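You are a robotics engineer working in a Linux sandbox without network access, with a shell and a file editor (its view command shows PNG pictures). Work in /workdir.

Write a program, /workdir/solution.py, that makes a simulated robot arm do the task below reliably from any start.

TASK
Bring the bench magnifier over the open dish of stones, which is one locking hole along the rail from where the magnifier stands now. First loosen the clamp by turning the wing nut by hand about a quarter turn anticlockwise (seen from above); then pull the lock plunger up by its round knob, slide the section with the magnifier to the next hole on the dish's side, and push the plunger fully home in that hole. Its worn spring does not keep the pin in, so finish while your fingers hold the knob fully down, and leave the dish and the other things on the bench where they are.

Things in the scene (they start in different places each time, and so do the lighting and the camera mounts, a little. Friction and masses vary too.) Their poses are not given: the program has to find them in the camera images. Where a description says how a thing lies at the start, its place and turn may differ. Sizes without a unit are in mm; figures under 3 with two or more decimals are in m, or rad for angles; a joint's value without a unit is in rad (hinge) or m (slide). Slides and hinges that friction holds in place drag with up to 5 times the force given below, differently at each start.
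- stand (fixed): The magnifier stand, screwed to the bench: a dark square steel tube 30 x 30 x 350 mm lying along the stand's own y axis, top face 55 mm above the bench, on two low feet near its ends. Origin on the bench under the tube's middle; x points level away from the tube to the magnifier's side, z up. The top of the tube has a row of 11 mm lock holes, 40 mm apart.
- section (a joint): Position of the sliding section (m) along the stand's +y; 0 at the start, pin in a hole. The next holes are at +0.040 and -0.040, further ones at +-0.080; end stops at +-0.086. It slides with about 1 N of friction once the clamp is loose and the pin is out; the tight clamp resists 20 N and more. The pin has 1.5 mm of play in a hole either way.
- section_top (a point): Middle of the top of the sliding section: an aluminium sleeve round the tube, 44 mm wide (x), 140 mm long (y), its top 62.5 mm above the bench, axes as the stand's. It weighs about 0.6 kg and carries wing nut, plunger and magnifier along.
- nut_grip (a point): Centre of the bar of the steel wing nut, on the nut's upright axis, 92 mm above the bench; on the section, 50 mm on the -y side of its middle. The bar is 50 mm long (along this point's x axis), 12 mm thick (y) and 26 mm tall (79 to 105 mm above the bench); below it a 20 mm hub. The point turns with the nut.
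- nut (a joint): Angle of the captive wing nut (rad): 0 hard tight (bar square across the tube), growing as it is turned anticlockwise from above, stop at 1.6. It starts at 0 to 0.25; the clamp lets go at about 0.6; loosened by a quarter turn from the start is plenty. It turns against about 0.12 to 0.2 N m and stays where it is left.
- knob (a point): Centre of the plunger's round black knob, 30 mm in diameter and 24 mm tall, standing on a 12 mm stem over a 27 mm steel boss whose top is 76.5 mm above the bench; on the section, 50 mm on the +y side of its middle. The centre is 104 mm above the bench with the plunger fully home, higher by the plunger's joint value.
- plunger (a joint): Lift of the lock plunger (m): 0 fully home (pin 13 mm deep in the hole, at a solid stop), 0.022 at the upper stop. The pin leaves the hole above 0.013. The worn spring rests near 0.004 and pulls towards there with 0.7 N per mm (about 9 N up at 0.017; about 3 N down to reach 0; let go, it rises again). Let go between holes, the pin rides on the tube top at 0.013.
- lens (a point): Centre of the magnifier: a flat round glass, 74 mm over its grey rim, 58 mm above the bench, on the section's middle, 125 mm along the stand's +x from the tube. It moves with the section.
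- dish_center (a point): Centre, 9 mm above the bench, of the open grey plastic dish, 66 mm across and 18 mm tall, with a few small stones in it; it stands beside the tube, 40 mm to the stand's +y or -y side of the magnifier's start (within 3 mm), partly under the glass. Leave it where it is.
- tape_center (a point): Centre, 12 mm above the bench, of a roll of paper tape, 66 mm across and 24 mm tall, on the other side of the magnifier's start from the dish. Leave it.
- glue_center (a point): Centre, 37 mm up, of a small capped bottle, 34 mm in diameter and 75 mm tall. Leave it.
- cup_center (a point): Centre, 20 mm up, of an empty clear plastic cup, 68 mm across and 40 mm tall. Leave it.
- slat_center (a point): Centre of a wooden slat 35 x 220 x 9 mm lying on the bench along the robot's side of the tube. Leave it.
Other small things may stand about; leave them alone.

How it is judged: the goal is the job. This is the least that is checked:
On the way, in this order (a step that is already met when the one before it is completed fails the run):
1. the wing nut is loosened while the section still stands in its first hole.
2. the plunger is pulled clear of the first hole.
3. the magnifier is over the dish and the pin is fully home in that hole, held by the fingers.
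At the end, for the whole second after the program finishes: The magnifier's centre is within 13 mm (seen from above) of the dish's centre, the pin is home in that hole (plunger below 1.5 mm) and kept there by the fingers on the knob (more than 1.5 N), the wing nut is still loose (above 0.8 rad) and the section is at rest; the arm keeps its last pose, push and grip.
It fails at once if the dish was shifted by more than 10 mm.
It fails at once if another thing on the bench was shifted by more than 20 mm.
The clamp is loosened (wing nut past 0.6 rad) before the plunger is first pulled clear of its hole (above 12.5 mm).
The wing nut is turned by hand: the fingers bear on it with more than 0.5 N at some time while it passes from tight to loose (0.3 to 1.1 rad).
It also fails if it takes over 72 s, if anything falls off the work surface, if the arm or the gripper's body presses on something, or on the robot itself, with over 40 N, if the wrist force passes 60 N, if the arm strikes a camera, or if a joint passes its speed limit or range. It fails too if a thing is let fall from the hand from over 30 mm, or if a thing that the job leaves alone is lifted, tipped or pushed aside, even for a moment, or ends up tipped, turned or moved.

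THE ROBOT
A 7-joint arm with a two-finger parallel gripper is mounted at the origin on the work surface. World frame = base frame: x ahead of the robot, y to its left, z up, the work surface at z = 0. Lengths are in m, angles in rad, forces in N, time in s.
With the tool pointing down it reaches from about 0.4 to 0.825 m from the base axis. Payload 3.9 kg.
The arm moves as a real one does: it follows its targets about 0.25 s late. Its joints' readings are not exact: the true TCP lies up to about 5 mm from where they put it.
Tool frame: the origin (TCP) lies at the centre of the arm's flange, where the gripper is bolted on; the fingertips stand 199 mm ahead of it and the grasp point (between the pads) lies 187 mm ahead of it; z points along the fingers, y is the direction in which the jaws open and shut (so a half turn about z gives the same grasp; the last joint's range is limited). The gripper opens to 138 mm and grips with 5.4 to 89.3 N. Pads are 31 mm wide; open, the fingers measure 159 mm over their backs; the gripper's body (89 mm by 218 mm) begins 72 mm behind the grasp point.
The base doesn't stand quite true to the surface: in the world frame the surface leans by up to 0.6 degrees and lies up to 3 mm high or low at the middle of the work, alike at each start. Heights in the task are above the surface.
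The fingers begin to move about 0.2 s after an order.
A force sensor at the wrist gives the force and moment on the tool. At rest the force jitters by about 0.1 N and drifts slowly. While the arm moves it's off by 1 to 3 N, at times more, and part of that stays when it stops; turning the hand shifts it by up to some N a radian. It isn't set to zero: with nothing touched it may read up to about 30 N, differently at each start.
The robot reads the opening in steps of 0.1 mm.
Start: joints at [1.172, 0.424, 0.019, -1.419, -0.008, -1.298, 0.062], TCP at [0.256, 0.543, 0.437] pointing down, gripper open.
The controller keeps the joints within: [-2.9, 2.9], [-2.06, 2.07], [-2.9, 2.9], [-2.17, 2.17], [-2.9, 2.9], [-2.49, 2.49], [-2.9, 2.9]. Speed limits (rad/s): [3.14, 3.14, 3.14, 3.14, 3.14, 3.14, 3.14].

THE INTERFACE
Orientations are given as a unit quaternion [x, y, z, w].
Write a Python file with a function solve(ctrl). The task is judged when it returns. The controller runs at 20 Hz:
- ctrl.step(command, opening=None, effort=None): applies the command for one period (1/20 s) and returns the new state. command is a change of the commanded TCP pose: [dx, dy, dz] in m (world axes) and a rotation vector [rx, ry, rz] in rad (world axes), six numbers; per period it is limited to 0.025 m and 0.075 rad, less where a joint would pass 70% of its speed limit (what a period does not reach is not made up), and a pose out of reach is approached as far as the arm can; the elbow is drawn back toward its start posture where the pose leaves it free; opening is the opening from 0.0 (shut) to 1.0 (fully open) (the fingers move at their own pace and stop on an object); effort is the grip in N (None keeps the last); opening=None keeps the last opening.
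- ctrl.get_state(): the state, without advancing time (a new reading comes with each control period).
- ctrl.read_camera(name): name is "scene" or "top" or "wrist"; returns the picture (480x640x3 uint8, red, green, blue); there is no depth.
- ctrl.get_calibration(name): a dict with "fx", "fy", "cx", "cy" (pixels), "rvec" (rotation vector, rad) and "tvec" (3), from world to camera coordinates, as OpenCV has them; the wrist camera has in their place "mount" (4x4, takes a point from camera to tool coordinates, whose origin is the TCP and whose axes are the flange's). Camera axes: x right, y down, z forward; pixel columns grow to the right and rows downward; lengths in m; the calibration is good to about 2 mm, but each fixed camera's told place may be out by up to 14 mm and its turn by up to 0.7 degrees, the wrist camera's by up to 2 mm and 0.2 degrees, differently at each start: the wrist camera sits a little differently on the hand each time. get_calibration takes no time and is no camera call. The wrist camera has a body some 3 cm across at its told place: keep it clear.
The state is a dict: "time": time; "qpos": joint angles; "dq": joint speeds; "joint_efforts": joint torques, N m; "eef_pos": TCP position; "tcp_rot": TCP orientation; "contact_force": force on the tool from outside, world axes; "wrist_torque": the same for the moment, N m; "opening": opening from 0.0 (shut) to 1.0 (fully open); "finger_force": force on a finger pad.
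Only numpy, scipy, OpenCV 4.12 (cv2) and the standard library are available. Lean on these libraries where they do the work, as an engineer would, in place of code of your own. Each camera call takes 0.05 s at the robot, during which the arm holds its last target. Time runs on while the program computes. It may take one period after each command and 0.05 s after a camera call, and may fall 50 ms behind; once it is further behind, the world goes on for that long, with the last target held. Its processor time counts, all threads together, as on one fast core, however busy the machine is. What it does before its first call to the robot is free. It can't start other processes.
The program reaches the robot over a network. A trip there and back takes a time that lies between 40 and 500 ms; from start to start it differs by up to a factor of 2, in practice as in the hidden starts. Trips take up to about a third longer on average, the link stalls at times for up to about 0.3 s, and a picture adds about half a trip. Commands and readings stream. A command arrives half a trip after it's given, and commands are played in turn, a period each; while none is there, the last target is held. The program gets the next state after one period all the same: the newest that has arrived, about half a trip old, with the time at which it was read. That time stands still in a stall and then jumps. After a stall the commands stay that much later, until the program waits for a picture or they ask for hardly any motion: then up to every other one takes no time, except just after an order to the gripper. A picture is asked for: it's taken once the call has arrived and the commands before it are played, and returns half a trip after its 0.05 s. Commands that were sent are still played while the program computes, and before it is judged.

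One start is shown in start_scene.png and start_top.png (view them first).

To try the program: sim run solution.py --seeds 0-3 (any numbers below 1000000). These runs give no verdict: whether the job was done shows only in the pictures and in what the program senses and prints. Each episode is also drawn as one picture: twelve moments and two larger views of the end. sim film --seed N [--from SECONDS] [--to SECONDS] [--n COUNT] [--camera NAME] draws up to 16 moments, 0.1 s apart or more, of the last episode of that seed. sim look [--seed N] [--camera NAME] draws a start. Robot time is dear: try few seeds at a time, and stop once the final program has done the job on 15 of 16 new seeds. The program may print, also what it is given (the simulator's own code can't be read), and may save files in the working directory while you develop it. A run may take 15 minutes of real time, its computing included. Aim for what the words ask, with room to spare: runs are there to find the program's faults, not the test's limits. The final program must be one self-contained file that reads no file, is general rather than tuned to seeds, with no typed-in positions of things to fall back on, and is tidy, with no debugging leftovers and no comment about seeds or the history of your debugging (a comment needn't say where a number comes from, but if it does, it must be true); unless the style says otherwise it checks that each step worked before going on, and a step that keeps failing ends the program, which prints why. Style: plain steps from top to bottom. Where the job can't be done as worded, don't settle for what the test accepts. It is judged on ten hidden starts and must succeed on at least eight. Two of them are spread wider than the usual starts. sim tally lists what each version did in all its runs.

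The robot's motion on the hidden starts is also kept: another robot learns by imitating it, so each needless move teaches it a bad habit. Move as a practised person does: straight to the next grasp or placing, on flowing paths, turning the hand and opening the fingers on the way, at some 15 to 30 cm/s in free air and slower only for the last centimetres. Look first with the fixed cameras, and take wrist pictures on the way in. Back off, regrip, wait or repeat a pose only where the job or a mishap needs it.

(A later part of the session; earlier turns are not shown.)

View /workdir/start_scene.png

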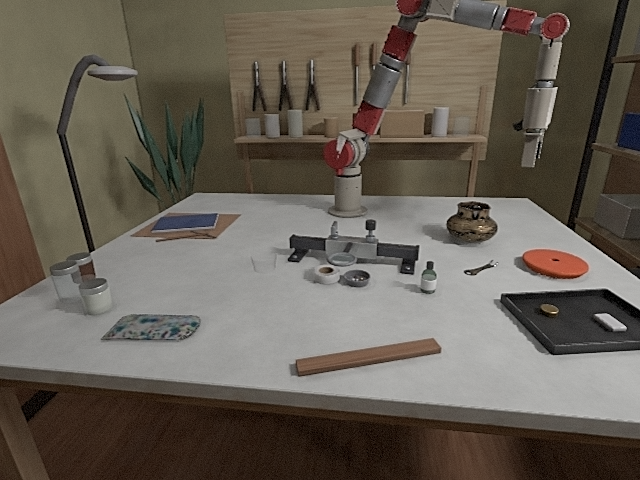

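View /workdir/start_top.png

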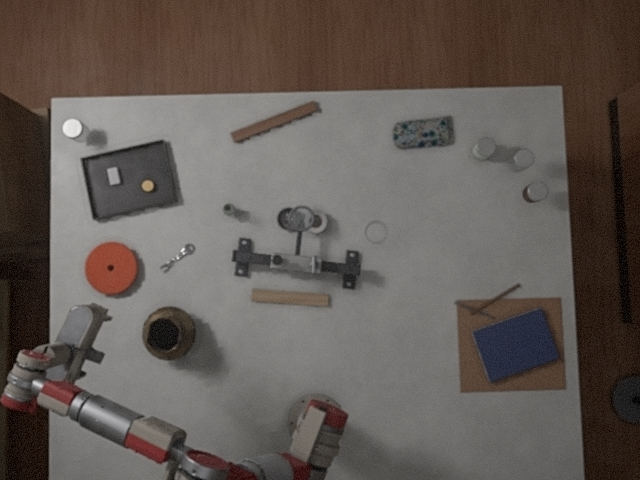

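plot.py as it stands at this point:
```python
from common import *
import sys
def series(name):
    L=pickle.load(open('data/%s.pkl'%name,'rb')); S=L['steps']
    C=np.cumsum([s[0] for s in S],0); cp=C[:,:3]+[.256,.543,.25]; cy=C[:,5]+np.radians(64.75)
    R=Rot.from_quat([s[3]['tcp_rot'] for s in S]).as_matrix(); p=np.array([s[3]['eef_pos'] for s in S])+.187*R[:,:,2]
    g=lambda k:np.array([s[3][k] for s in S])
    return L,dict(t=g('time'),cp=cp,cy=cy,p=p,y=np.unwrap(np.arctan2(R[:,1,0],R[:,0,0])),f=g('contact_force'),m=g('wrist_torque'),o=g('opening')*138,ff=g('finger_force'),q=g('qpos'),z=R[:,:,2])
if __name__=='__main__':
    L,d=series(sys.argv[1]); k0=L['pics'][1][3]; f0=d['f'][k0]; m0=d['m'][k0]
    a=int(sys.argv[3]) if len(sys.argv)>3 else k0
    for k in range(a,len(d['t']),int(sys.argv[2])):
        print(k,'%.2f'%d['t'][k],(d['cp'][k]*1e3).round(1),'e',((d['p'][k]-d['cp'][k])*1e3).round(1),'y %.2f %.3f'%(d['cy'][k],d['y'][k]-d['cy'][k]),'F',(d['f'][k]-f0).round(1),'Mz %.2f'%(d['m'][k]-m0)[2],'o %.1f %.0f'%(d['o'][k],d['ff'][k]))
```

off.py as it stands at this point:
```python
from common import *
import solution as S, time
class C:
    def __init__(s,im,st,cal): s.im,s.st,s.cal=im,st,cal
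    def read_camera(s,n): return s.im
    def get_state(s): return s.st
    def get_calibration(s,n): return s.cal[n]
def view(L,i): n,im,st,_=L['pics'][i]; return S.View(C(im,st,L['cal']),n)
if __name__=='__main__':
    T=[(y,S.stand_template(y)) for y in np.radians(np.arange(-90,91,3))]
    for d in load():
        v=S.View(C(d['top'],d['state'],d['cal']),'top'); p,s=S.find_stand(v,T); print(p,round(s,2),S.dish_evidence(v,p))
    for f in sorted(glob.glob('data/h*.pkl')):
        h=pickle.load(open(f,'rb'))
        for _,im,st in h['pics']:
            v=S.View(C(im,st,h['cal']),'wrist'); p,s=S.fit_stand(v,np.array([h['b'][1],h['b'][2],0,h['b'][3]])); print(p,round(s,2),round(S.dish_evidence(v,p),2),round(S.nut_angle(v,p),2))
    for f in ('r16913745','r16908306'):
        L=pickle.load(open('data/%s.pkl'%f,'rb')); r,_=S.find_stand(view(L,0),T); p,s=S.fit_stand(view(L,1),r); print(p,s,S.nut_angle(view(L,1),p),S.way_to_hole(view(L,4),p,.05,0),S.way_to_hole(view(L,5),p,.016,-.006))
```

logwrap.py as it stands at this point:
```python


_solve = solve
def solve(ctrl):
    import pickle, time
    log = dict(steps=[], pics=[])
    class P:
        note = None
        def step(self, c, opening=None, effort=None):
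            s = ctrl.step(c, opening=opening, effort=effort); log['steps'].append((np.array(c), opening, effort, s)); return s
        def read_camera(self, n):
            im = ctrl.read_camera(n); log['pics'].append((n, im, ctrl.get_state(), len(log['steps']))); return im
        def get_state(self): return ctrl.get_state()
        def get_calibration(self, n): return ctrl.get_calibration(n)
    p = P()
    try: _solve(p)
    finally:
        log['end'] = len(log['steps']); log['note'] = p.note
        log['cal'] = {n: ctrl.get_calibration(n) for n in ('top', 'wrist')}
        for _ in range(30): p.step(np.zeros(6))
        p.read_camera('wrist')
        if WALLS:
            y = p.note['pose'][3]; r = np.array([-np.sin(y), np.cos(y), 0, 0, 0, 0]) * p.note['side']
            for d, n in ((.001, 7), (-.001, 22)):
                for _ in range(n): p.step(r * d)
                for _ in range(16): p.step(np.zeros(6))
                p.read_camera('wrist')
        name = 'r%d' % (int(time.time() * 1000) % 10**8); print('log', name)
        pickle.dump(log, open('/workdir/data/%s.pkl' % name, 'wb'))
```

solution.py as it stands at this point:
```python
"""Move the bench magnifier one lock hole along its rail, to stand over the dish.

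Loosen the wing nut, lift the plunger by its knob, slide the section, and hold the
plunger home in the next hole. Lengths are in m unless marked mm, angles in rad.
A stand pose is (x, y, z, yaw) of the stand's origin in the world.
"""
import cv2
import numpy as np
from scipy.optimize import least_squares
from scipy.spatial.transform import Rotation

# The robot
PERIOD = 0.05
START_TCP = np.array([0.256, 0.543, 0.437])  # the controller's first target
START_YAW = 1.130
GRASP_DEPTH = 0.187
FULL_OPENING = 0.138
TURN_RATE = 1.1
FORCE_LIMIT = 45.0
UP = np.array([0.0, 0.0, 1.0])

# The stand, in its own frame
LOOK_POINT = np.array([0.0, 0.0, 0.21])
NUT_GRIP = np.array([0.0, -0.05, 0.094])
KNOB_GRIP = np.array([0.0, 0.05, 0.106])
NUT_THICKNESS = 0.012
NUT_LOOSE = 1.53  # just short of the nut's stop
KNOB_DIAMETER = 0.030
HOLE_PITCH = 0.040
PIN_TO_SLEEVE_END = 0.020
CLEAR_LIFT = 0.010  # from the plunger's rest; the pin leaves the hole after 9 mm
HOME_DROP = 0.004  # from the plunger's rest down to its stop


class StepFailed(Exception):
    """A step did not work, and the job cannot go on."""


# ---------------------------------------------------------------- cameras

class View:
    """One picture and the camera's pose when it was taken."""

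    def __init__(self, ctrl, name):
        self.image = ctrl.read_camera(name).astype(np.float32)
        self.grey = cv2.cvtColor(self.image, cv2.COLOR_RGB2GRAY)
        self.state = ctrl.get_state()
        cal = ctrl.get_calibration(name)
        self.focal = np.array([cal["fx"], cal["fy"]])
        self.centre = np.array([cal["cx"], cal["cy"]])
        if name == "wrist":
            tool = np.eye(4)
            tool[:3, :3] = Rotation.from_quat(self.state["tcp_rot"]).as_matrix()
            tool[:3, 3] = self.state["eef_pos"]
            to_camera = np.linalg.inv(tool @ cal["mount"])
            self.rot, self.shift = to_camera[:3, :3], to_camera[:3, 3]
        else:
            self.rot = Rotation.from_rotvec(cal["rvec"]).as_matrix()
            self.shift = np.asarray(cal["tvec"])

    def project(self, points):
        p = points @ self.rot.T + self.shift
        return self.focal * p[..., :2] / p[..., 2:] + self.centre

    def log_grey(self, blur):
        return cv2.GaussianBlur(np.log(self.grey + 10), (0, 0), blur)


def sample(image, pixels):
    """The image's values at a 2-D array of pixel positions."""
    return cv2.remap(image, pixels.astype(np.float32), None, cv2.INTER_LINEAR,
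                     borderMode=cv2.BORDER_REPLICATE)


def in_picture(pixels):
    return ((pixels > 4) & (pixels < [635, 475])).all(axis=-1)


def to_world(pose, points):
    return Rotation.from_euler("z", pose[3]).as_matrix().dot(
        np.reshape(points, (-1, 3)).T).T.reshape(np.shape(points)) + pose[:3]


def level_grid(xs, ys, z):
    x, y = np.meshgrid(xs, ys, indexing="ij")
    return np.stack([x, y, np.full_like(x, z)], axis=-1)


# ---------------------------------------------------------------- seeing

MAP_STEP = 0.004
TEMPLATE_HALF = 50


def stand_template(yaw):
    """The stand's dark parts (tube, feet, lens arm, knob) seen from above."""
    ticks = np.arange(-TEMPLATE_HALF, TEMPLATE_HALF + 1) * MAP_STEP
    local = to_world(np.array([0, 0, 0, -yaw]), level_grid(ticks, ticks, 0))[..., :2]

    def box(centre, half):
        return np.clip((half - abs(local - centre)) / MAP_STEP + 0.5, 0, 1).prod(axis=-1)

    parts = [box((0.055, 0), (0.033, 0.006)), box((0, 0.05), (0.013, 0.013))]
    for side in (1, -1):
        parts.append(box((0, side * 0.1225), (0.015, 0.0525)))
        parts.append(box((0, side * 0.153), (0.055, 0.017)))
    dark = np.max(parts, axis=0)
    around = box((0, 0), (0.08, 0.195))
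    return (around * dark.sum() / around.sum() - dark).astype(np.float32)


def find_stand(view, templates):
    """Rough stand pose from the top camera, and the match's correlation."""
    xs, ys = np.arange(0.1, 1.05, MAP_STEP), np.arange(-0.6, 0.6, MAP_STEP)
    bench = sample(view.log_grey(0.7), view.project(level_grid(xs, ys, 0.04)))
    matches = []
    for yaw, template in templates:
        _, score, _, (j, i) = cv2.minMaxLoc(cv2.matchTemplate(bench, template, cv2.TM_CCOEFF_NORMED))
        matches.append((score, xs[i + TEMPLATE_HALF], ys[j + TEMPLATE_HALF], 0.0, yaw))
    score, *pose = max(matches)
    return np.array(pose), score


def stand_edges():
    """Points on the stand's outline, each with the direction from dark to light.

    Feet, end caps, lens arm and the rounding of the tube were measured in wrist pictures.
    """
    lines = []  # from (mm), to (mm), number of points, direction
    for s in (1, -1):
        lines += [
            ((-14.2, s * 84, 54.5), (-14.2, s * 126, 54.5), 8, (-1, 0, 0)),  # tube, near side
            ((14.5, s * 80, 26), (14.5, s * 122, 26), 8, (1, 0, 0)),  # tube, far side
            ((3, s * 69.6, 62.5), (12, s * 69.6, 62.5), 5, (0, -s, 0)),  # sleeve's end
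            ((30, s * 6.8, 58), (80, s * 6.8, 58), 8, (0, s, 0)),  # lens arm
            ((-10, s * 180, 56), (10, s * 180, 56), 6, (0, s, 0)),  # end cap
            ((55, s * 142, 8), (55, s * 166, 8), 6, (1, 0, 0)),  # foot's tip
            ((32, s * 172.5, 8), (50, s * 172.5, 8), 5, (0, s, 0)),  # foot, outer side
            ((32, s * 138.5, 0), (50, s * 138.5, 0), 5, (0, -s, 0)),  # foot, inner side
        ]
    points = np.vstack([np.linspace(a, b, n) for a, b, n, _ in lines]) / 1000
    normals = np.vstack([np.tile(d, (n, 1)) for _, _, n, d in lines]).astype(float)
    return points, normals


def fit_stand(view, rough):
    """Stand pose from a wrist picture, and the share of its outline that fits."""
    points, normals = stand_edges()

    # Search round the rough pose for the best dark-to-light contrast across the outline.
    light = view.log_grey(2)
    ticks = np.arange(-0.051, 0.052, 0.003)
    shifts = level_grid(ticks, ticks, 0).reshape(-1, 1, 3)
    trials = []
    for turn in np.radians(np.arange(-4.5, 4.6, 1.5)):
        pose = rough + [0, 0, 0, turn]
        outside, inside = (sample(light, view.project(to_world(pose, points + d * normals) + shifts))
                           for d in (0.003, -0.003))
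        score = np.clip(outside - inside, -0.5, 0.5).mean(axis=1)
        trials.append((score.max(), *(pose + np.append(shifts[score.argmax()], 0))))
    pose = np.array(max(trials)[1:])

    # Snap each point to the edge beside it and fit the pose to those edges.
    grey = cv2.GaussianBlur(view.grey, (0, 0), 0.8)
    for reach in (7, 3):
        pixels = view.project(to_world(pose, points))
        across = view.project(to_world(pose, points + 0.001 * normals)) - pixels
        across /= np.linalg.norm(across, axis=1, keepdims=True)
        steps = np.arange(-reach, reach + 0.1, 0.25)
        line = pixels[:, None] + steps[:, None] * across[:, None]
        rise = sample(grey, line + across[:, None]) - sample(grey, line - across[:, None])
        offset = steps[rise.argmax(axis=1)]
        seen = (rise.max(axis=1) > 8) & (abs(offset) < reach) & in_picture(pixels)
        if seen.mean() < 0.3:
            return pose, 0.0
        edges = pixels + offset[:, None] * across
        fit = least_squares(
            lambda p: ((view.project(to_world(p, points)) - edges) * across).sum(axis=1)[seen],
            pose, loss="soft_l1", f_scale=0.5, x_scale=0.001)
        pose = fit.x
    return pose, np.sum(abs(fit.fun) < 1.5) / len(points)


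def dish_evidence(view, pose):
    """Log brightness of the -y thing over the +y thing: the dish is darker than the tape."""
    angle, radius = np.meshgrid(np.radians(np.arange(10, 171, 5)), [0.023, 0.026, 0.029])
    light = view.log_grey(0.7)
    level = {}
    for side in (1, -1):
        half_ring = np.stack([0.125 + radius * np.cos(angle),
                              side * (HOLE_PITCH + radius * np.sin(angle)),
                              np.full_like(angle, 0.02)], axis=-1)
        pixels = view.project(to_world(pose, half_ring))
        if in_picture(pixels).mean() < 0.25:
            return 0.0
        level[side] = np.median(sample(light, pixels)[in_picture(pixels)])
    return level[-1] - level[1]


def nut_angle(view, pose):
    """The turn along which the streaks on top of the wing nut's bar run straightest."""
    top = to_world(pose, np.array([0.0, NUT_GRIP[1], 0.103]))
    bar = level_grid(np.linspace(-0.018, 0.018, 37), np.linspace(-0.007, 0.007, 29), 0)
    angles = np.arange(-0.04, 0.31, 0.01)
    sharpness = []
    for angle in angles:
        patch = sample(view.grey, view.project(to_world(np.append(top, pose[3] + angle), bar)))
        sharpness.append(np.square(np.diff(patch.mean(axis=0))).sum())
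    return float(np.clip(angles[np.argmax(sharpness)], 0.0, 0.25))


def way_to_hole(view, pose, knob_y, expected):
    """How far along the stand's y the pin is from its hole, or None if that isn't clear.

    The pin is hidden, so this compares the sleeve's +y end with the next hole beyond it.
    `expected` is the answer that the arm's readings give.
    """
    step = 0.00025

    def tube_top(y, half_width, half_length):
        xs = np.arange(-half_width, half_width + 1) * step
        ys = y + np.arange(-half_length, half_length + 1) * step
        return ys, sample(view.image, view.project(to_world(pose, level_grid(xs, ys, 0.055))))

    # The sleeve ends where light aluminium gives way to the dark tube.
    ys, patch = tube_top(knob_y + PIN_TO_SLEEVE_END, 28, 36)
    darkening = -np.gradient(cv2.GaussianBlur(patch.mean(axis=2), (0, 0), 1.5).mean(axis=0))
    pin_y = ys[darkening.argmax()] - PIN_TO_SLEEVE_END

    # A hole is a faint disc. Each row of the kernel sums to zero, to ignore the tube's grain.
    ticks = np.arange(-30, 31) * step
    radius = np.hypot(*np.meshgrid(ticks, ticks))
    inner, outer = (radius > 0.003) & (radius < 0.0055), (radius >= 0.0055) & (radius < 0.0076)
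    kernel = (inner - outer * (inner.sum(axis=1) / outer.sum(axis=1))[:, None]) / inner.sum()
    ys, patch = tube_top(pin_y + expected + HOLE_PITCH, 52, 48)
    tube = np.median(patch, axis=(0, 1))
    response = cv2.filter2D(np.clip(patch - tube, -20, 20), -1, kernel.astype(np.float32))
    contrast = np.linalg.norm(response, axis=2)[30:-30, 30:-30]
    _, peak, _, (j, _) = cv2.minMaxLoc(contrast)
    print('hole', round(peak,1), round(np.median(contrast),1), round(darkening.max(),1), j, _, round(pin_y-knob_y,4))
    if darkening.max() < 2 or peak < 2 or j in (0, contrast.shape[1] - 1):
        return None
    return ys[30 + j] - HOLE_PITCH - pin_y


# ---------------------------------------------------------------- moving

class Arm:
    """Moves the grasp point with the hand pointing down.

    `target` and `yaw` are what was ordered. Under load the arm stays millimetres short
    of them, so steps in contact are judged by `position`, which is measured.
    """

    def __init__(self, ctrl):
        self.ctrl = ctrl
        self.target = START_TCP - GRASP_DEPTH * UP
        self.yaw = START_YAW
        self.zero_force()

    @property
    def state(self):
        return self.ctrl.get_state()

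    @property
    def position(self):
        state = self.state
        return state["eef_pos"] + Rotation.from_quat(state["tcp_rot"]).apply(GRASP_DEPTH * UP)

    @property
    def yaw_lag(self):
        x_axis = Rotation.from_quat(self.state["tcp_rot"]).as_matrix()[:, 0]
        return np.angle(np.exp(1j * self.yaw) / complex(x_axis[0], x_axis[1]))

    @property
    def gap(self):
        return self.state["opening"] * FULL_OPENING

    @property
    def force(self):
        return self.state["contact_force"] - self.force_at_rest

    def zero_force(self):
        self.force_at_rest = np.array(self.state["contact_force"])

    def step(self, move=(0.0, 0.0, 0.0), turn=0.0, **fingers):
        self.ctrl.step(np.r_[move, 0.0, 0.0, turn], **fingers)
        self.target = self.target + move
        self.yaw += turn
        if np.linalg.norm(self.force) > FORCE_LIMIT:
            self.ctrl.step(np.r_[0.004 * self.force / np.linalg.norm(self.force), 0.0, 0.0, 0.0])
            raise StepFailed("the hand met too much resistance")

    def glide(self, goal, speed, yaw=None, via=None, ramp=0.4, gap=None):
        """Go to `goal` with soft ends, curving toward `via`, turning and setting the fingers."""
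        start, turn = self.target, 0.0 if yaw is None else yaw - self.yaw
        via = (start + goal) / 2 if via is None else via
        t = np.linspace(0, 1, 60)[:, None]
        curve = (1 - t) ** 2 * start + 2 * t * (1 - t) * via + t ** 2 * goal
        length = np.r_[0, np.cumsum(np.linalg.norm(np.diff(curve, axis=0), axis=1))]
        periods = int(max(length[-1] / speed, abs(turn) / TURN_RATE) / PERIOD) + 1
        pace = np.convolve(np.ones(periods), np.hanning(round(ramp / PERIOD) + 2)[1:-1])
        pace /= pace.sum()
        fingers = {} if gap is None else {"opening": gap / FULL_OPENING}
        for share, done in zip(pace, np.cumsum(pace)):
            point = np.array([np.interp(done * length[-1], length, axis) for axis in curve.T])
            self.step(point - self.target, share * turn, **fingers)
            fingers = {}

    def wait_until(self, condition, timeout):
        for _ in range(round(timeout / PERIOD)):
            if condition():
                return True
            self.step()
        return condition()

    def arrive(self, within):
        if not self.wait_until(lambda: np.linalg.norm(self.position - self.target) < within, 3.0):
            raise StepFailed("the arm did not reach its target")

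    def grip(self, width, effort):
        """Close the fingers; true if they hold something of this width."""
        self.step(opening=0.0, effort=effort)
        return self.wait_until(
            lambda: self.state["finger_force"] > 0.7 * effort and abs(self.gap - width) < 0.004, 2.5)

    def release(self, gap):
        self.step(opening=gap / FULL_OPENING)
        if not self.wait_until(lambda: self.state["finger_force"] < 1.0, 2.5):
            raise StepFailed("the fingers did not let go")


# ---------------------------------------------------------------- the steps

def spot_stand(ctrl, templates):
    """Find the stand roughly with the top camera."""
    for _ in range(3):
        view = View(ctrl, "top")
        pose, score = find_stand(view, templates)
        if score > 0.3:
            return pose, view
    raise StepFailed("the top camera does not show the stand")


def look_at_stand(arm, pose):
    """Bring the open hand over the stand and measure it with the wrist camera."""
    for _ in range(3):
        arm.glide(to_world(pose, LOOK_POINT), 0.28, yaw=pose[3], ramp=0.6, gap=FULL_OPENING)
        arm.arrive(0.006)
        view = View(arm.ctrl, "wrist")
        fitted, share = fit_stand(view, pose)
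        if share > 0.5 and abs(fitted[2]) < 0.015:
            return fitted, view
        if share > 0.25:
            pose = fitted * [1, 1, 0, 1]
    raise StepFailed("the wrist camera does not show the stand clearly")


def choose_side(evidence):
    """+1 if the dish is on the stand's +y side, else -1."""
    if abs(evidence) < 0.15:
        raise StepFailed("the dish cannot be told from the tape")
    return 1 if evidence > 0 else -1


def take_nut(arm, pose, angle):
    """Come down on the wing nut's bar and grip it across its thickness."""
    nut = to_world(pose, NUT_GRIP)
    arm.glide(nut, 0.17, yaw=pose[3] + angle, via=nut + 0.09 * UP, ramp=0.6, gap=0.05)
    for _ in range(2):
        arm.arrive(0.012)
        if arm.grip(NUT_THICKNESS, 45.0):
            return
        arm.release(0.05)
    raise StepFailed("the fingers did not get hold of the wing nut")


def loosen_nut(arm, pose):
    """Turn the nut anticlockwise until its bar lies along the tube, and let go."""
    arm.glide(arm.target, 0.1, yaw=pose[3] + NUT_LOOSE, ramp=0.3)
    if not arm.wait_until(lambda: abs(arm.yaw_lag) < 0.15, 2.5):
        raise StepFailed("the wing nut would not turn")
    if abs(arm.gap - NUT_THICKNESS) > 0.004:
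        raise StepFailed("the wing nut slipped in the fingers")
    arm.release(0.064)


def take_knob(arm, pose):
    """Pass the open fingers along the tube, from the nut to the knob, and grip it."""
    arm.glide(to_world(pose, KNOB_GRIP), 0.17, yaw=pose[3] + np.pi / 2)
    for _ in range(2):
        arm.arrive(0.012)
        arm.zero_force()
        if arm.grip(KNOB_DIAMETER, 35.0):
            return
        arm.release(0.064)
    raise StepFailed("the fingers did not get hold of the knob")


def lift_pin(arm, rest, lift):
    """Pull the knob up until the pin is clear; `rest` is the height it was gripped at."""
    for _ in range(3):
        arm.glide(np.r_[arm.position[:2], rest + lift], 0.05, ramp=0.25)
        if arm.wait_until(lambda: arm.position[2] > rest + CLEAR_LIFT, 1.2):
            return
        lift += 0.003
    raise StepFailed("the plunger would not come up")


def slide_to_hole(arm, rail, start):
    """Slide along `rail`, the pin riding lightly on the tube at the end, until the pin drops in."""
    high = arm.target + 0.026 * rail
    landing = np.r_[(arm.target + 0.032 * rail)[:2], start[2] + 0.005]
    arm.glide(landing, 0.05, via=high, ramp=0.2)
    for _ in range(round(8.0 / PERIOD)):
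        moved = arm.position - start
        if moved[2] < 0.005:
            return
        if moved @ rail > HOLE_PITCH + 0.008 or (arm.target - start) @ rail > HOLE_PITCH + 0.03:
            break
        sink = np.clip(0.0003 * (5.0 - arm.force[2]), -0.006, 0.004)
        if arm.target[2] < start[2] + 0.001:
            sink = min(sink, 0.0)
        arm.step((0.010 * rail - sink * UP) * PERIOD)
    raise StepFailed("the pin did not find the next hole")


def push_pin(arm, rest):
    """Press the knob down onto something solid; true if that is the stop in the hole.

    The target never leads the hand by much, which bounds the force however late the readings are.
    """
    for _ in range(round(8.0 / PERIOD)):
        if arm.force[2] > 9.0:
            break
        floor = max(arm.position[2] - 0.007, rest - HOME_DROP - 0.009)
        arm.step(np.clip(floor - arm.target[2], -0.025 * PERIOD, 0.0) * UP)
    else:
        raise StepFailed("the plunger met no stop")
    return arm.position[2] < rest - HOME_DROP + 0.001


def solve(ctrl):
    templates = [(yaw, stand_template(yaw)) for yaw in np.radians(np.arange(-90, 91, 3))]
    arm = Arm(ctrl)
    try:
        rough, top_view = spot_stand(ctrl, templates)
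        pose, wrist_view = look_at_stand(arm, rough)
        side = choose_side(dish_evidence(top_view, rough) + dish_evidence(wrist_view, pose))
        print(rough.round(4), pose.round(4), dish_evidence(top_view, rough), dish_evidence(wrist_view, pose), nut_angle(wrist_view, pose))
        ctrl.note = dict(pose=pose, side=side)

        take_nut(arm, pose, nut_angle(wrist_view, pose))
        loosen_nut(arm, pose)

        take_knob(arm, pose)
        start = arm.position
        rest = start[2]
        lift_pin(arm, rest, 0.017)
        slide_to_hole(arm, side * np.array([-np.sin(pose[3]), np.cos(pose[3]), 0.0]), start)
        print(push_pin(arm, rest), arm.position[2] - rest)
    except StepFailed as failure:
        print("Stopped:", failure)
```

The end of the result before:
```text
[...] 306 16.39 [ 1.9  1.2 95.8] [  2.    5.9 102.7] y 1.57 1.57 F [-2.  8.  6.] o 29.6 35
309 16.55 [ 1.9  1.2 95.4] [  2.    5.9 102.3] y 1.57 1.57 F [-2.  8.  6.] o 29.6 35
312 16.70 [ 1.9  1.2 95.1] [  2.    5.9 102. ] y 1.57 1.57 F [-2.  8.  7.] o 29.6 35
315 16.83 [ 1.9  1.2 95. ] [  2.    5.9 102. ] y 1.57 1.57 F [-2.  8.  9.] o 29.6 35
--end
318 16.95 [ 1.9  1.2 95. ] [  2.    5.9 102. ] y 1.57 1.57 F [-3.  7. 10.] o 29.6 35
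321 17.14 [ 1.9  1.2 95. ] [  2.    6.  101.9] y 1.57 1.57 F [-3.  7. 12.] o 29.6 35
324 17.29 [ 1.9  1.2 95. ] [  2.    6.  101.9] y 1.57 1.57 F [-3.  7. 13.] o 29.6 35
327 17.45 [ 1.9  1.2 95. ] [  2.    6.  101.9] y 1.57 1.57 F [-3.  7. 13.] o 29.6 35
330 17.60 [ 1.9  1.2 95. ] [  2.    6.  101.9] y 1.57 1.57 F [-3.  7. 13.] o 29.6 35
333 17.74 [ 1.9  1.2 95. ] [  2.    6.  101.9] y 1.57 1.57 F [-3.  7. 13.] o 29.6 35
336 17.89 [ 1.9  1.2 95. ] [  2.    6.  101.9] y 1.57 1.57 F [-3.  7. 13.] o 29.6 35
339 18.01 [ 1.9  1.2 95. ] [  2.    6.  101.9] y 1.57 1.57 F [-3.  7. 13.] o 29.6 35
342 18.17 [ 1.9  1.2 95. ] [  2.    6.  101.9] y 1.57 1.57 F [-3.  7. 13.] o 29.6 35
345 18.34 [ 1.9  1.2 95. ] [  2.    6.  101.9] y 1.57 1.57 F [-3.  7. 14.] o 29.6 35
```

```bash
cd /workdir; python3 - <<'E'
s=open('solution.py').read()
a=s.index('def way_to_hole'); b=s.index('# ---------------------------------------------------------------- moving')
s=s[:a]+s[b:]
a=s.index('def lift_pin')
s=s[:a]+'''def lift_pin(arm, rest):
    """Pull the knob up from `rest`, where it was gripped, until the pin is clear of the tube."""
    for lift in (0.017, 0.020, 0.023):
        arm.glide(np.append(arm.position[:2], rest[2] + lift), 0.05, ramp=0.25)
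        if arm.wait_until(lambda: arm.position[2] > rest[2] + CLEAR_LIFT, 1.5):
            return
    raise StepFailed("the plunger would not come up")


def ride_to_hole(arm, hole, heading):
    """Draw the pin along the tube, pressing lightly; true once it drops in.

    `hole` is where the knob would rest in that hole. The arm's joints stick too much
    to hit the hole's play from above, so the hole is left to catch the pin.
    """
    for _ in range(round(6.0 / PERIOD)):
        offset, press = arm.position - hole, arm.force[2]
        if offset[2] < CAUGHT_LIFT and press < RIDE_PRESS + 3.0:
            return True
        if offset @ heading > 0.008:
            break
        advance = 0.010 if (arm.target - arm.position) @ heading < 0.022 else 0.0
        rise = np.clip(0.0003 * (press - RIDE_PRESS), -0.004, 0.006)
        if arm.target[2] < hole[2] - 0.003:
            rise = max(rise, 0.0)
        arm.step((advance * heading + rise * UP) * PERIOD)
    return False


def slide_to_hole(arm, rest, heading):
    """Slide the section one hole along, setting the pin down on the tube shortly before it."""
    hole = rest + HOLE_PITCH * heading
    landing = rest + 0.030 * heading + CAUGHT_LIFT * UP
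    arm.glide(landing, 0.05, via=arm.target + 0.024 * heading, ramp=0.2)
    for way in (1, -1, 1):
        if ride_to_hole(arm, hole, way * heading):
            if abs((arm.position - hole) @ heading) > 0.008:
                raise StepFailed("the knob sank, but not at the next hole")
            return
    raise StepFailed("the pin did not find the next hole")


def push_pin_home(arm, rest):
    """Take the side load off the pin and press the knob down onto its stop."""
    home = rest[2] - HOME_DROP
    for overtravel in (0.006, 0.008, 0.010, 0.012):
        arm.glide(np.append(arm.position[:2], home - overtravel), 0.03, ramp=0.2)
        if arm.wait_until(lambda: arm.position[2] < home + 0.0007 and arm.force[2] > HOME_PRESS, 1.5):
            return
    raise StepFailed("the plunger would not go fully home")


def solve(ctrl):
    templates = [(yaw, stand_template(yaw)) for yaw in np.radians(np.arange(-90, 91, 3))]
    arm = Arm(ctrl)
    try:
        rough, top_view = spot_stand(ctrl, templates)
        pose, wrist_view = look_at_stand(arm, rough)
        heading = toward_dish(pose, dish_evidence(top_view, rough) + dish_evidence(wrist_view, pose))

        take_nut(arm, pose, nut_angle(wrist_view, pose))
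        loosen_nut(arm, pose)

        take_knob(arm, pose)
        rest = arm.position
        lift_pin(arm, rest)
        slide_to_hole(arm, rest, heading)
        push_pin_home(arm, rest)
    except StepFailed as failure:
        print("Stopped:", failure)
    else:
        print("Done: the pin is home in the hole on the dish's side, and the knob is held down.")
'''
a=s.index('def choose_side'); b=s.index('def take_nut')
s=s[:a]+'''def toward_dish(pose, evidence):
    """The direction along the rail, in the world, in which the dish stands."""
    if abs(evidence) < 0.15:
        raise StepFailed("the dish cannot be told from the tape")
    return np.sign(evidence) * np.array([-np.sin(pose[3]), np.cos(pose[3]), 0.0])


'''+s[b:]
a=s.index('PIN_TO_SLEEVE_END'); b=s.index('class StepFailed')
s=s[:a]+'''
# The plunger: heights from where its spring rests, and forces (N) with which the hand presses
CLEAR_LIFT = 0.010  # the pin is out of the hole
CAUGHT_LIFT = 0.005  # lower than the pin can get while it is on the tube
HOME_DROP = 0.004
RIDE_PRESS = 5.0
HOME_PRESS = 8.0


'''+s[b:]
s=s.replace("FORCE_LIMIT = 45.0","FORCE_LIMIT = 50.0")
s=s.replace('''        self.image = ctrl.read_camera(name).astype(np.float32)
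        self.grey = cv2.cvtColor(self.image, cv2.COLOR_RGB2GRAY)
        self.state = ctrl.get_state()
''','''        self.grey = cv2.cvtColor(ctrl.read_camera(name).astype(np.float32), cv2.COLOR_RGB2GRAY)
        state = ctrl.get_state()
''').replace('self.state["tcp_rot"]).as_matrix()\n            tool[:3, 3] = self.state','state["tcp_rot"]).as_matrix()\n            tool[:3, 3] = state')
s=s.replace('''    return Rotation.from_euler("z", pose[3]).as_matrix().dot(
        np.reshape(points, (-1, 3)).T).T.reshape(np.shape(points)) + pose[:3]''','''    return points @ Rotation.from_euler("z", pose[3]).as_matrix().T + pose[:3]''')
open('solution.py','w').write(s)
E
cat > summ.py <<'E'
from plot import *
from off import view,S
import re,sys
T=[(y,S.stand_template(y)) for y in np.radians(np.arange(-90,91,3))]
txt=open(sys.argv[1]).read(); ims=[]
for blk in re.split(r'(?m)^(?=seed \d+: )',txt)[1:]:
    L,d=series(re.search(r'log (r\d+)',blk)[1]); seed=blk.split(':')[0]
    tv=view(L,0); r,sc=S.find_stand(tv,T); wv=view(L,len(L['pics'])-2); pose,sh=S.fit_stand(wv,r)
    R=Rot.from_euler('z',-pose[3]); p=R.apply(d['p']-pose[:3])*1e3; cp=R.apply(d['cp']-pose[:3])*1e3; k0=L['pics'][1][3]; f=R.apply(d['f']-d['f'][k0]); e=L['end']
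    kn=np.where((d['ff']>25)&(d['o']>25))[0][0]; nn=np.where((d['ff']>25)&(d['o']<18))[0]; top=kn+p[kn:,2].argmax(); land=top+np.argmax(p[top:,2]<p[kn,2]+8.2)
    print(seed,'Done' if 'Done' in blk else 'FAIL','T%.1f'%d['t'][e-1],'peak',re.search(r"wrist_N': ([\d.]+)",blk)[1],'pics',len(L['pics'])-1,'r%.2f yaw-az %.0f'%(np.hypot(*pose[:2]),np.degrees(pose[3]-np.arctan2(pose[1],pose[0]))),'sc %.2f %.2f off %.0f ev %.1f %.1f'%(sc,sh,np.hypot(*(r-pose)[:2])*1e3,S.dish_evidence(tv,r),S.dish_evidence(wv,pose)),
      '| nut %.2f->%.2f F%.0f'%(S.nut_angle(wv,pose),d['y'][nn[-1]]-pose[3],np.linalg.norm(f[nn],axis=1).max()),'| knob',(p[kn]-[0,50,106]).round(1),'lift %.1f land %.0f ride F%.0f'%(p[top,2]-p[kn,2],abs(p[land,1]-p[kn,1]),f[land:e-15,2].max()),'| end dy %.1f dz %.1f %.1f Fz %.0f..%.0f'%(p[-1,1]-p[kn,1],p[e-1,2]-p[kn,2],p[-1,2]-p[kn,2],f[e:,2].min(),f[e:,2].max()),'q4 %.2f q7 %.2f'%(d['q'][:,3].min(),d['q'][:,6].min()))
    L['note']=dict(pose=pose); pickle.dump(L,open('data/%s.pkl'%re.search(r'log (r\d+)',blk)[1],'wb'))
E
(cat solution.py logwrap.py; echo 'WALLS=False') > dev.py; sim run dev.py --seeds 0,2,6,10,11 > out.txt; grep -v peaks out.txt; python3 summ.py out.txt
```

```bash
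cd /workdir; for s in $(seq 100 135); do sim look --seed $s --camera top | sed "s/picture:/$s/"; done > looks.txt; python3 - <<'E'
from off import *
d=load()[0]; T=[(y,S.stand_template(y)) for y in np.radians(np.arange(-90,91,3))]
for l in open('looks.txt'):
    s,f=l.split(); im=cv2.imread(f)[...,::-1].copy(); v=S.View(C(im,d['state'],d['cal']),'top'); p,sc=S.find_stand(v,T); ev=S.dish_evidence(v,p)
    u=v.project(p[:3]).astype(int); m=np.zeros((480,640),'u1'); cv2.circle(m,tuple(map(int,u)),80,1,-1); v.grey[m>0]=np.median(v.grey[m>0])
    print(s,p,'r %.2f yaw-az %.0f'%(np.hypot(*p[:2]),np.degrees(p[3]-np.arctan2(p[1],p[0]))),round(sc,2),'next best',round(S.find_stand(v,T)[1],2),round(float(ev),2))
E
```

```text
seed 0: ran (18.32 s, 0.16 s of it while the program computed)
  printed:
    Done: the pin is home in the hole on the dish's side, and the knob is held down.
    log r17751781
seed 2: ran (18.12 s, 0.26 s of it while the program computed)
  printed:
    Done: the pin is home in the hole on the dish's side, and the knob is held down.
    log r17753383
seed 6: ran (27.19 s, 0.22 s of it while the program computed)
  printed:
    Stopped: the pin did not find the next hole
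    log r17772668
seed 10: ran (20.78 s, 0.23 s of it while the program computed)
  printed:
    Done: the pin is home in the hole on the dish's side, and the knob is held down.
    log r17758106
seed 11: ran (17.91 s, 0.33 s of it while the program computed)
  printed:
    Done: the pin is home in the hole on the dish's side, and the knob is held down.
    log r17786951
seed 0 drawn, picture: /workdir/pics/film_25_0.png
seed 2 drawn, picture: /workdir/pics/film_25_2.png
seed 6 drawn, picture: /workdir/pics/film_25_6.png
seed 10 drawn, picture: /workdir/pics/film_25_10.png
seed 11 drawn, picture: /workdir/pics/film_25_11.png
5 run
seed 0 Done T15.2 peak 19.92 pics 2 r0.58 yaw-az -22 sc 0.71 0.91 off 7 ev -0.7 -0.8 | nut 0.11->1.51 F18 | knob [ 2.6 -0.9  1. ] lift 11.3 land 14 ride F12 | end dy -41.6 dz -5.3 -5.4 Fz 11..21 q4 -1.76 q7 -1.13
seed 2 Done T14.9 peak 31.4 pics 2 r0.43 yaw-az 6 sc 0.74 0.77 off 12 ev -0.6 -0.6 | nut 0.23->1.50 F18 | knob [ 1.9 -0.6  0.7] lift 14.2 land 27 ride F18 | end dy -41.7 dz -4.8 -5.0 Fz 24..32 q4 -2.06 q7 -1.68
seed 6 FAIL T24.0 peak 25.19 pics 2 r0.52 yaw-az -10 sc 0.61 0.89 off 9 ev 0.6 1.1 | nut 0.15->1.51 F13 | knob [ 1.5 -0.6  0.3] lift 15.8 land 31 ride F19 | end dy 55.4 dz 8.0 7.7 Fz 1..8 q4 -1.89 q7 -1.33
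seed 10 Done T17.5 peak 25.93 pics 2 r0.52 yaw-az -22 sc 0.64 0.81 off 6 ev -0.6 -0.8 | nut 0.10->1.52 F22 | knob [ 2.4 -0.4  0.7] lift 15.0 land 26 ride F16 | end dy -41.9 dz -4.7 -4.8 Fz 20..26 q4 -1.92 q7 -1.15
seed 11 Done T14.6 peak 26.18 pics 2 r0.50 yaw-az -44 sc 0.63 0.76 off 18 ev 1.0 1.2 | nut 0.16->1.51 F16 | knob [ 2.7 -0.6  1. ] lift 17.8 land 31 ride F18 | end dy 41.4 dz -4.5 -4.6 Fz 9..12 q4 -1.98 q7 -0.76
```

```text
100 [ 0.488   0.064   0.     -0.6283] r 0.49 yaw-az -43 0.5 next best 0.33 0.7
101 [ 0.596  -0.064   0.      0.3665] r 0.60 yaw-az 27 0.7 next best 0.31 -0.67
102 [0.504  0.028  0.     0.2618] r 0.50 yaw-az 12 0.69 next best 0.31 -0.63
103 [ 0.488  -0.08    0.      0.3665] r 0.49 yaw-az 30 0.62 next best 0.33 1.04
104 [ 0.54   -0.004   0.     -0.2618] r 0.54 yaw-az -15 0.69 next best 0.32 0.64
105 [0.588  0.056  0.     0.0524] r 0.59 yaw-az -2 0.67 next best 0.31 -0.77
106 [ 0.488  -0.16    0.      0.2618] r 0.51 yaw-az 33 0.63 next best 0.35 0.66
107 [ 0.58  -0.084  0.     0.   ] r 0.59 yaw-az 8 0.64 next best 0.32 -0.73
108 [ 0.504   0.088   0.     -0.1047] r 0.51 yaw-az -16 0.64 next best 0.32 -0.71
109 [ 0.556   0.064   0.     -0.4189] r 0.56 yaw-az -31 0.7 next best 0.32 0.77
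110 [0.46  0.056 0.    0.   ] r 0.46 yaw-az -7 0.71 next best 0.33 0.62
111 [0.492  0.012  0.     0.0524] r 0.49 yaw-az 2 0.72 next best 0.34 0.85
112 [ 0.536   0.112   0.     -0.2618] r 0.55 yaw-az -27 0.68 next best 0.35 0.86
113 [ 0.572  -0.08    0.      0.0524] r 0.58 yaw-az 11 0.68 next best 0.3 -0.7
114 [ 0.56   -0.216   0.      0.1571] r 0.60 yaw-az 30 0.57 next best 0.33 0.93
115 [0.492  0.06   0.     0.2618] r 0.50 yaw-az 8 0.61 next best 0.34 -0.68
116 [0.496 0.188 0.    0.733] r 0.53 yaw-az 21 0.48 next best 0.29 -0.52
117 [ 0.504  -0.036   0.     -0.3665] r 0.51 yaw-az -17 0.72 next best 0.31 -0.7
118 [ 0.568 -0.032  0.    -0.576] r 0.57 yaw-az -30 0.6 next best 0.33 -0.79
119 [ 0.576  -0.06    0.     -0.2094] r 0.58 yaw-az -6 0.68 next best 0.29 0.77
120 [ 0.536  -0.2     0.      0.2618] r 0.57 yaw-az 35 0.67 next best 0.33 0.77
121 [ 0.48  -0.016  0.     0.   ] r 0.48 yaw-az 2 0.69 next best 0.32 -0.61
122 [ 0.552  -0.124   0.     -0.3665] r 0.57 yaw-az -8 0.61 next best 0.34 0.54
123 [ 0.584  -0.02    0.      0.2094] r 0.58 yaw-az 14 0.59 next best 0.32 -0.72
124 [ 0.596  -0.016   0.     -0.2094] r 0.60 yaw-az -10 0.66 next best 0.32 0.49
125 [0.588  0.072  0.     0.1571] r 0.59 yaw-az 2 0.57 next best 0.33 -0.58
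126 [0.456  0.164  0.     0.4189] r 0.48 yaw-az 4 0.6 next best 0.33 0.72
127 [ 0.492  -0.108   0.     -0.1047] r 0.50 yaw-az 6 0.57 next best 0.3 0.65
128 [0.536  0.08   0.     0.3142] r 0.54 yaw-az 10 0.64 next best 0.32 0.85
129 [ 0.436  -0.112   0.      0.1571] r 0.45 yaw-az 23 0.69 next best 0.34 -0.78
130 [ 0.484  -0.172   0.      0.1047] r 0.51 yaw-az 26 0.7 next best 0.33 0.67
131 [ 0.536  -0.06    0.     -0.2094] r 0.54 yaw-az -6 0.67 next best 0.31 1.02
132 [0.436  0.14   0.     0.8378] r 0.46 yaw-az 30 0.58 next best 0.34 0.57
133 [0.448  0.02   0.     0.5236] r 0.45 yaw-az 27 0.64 next best 0.31 -0.58
134 [0.588  0.084  0.     0.0524] r 0.59 yaw-az -5 0.63 next best 0.32 0.87
135 [0.52   0.012  0.     0.6283] r 0.52 yaw-az 35 0.52 next best 0.29 0.39
```

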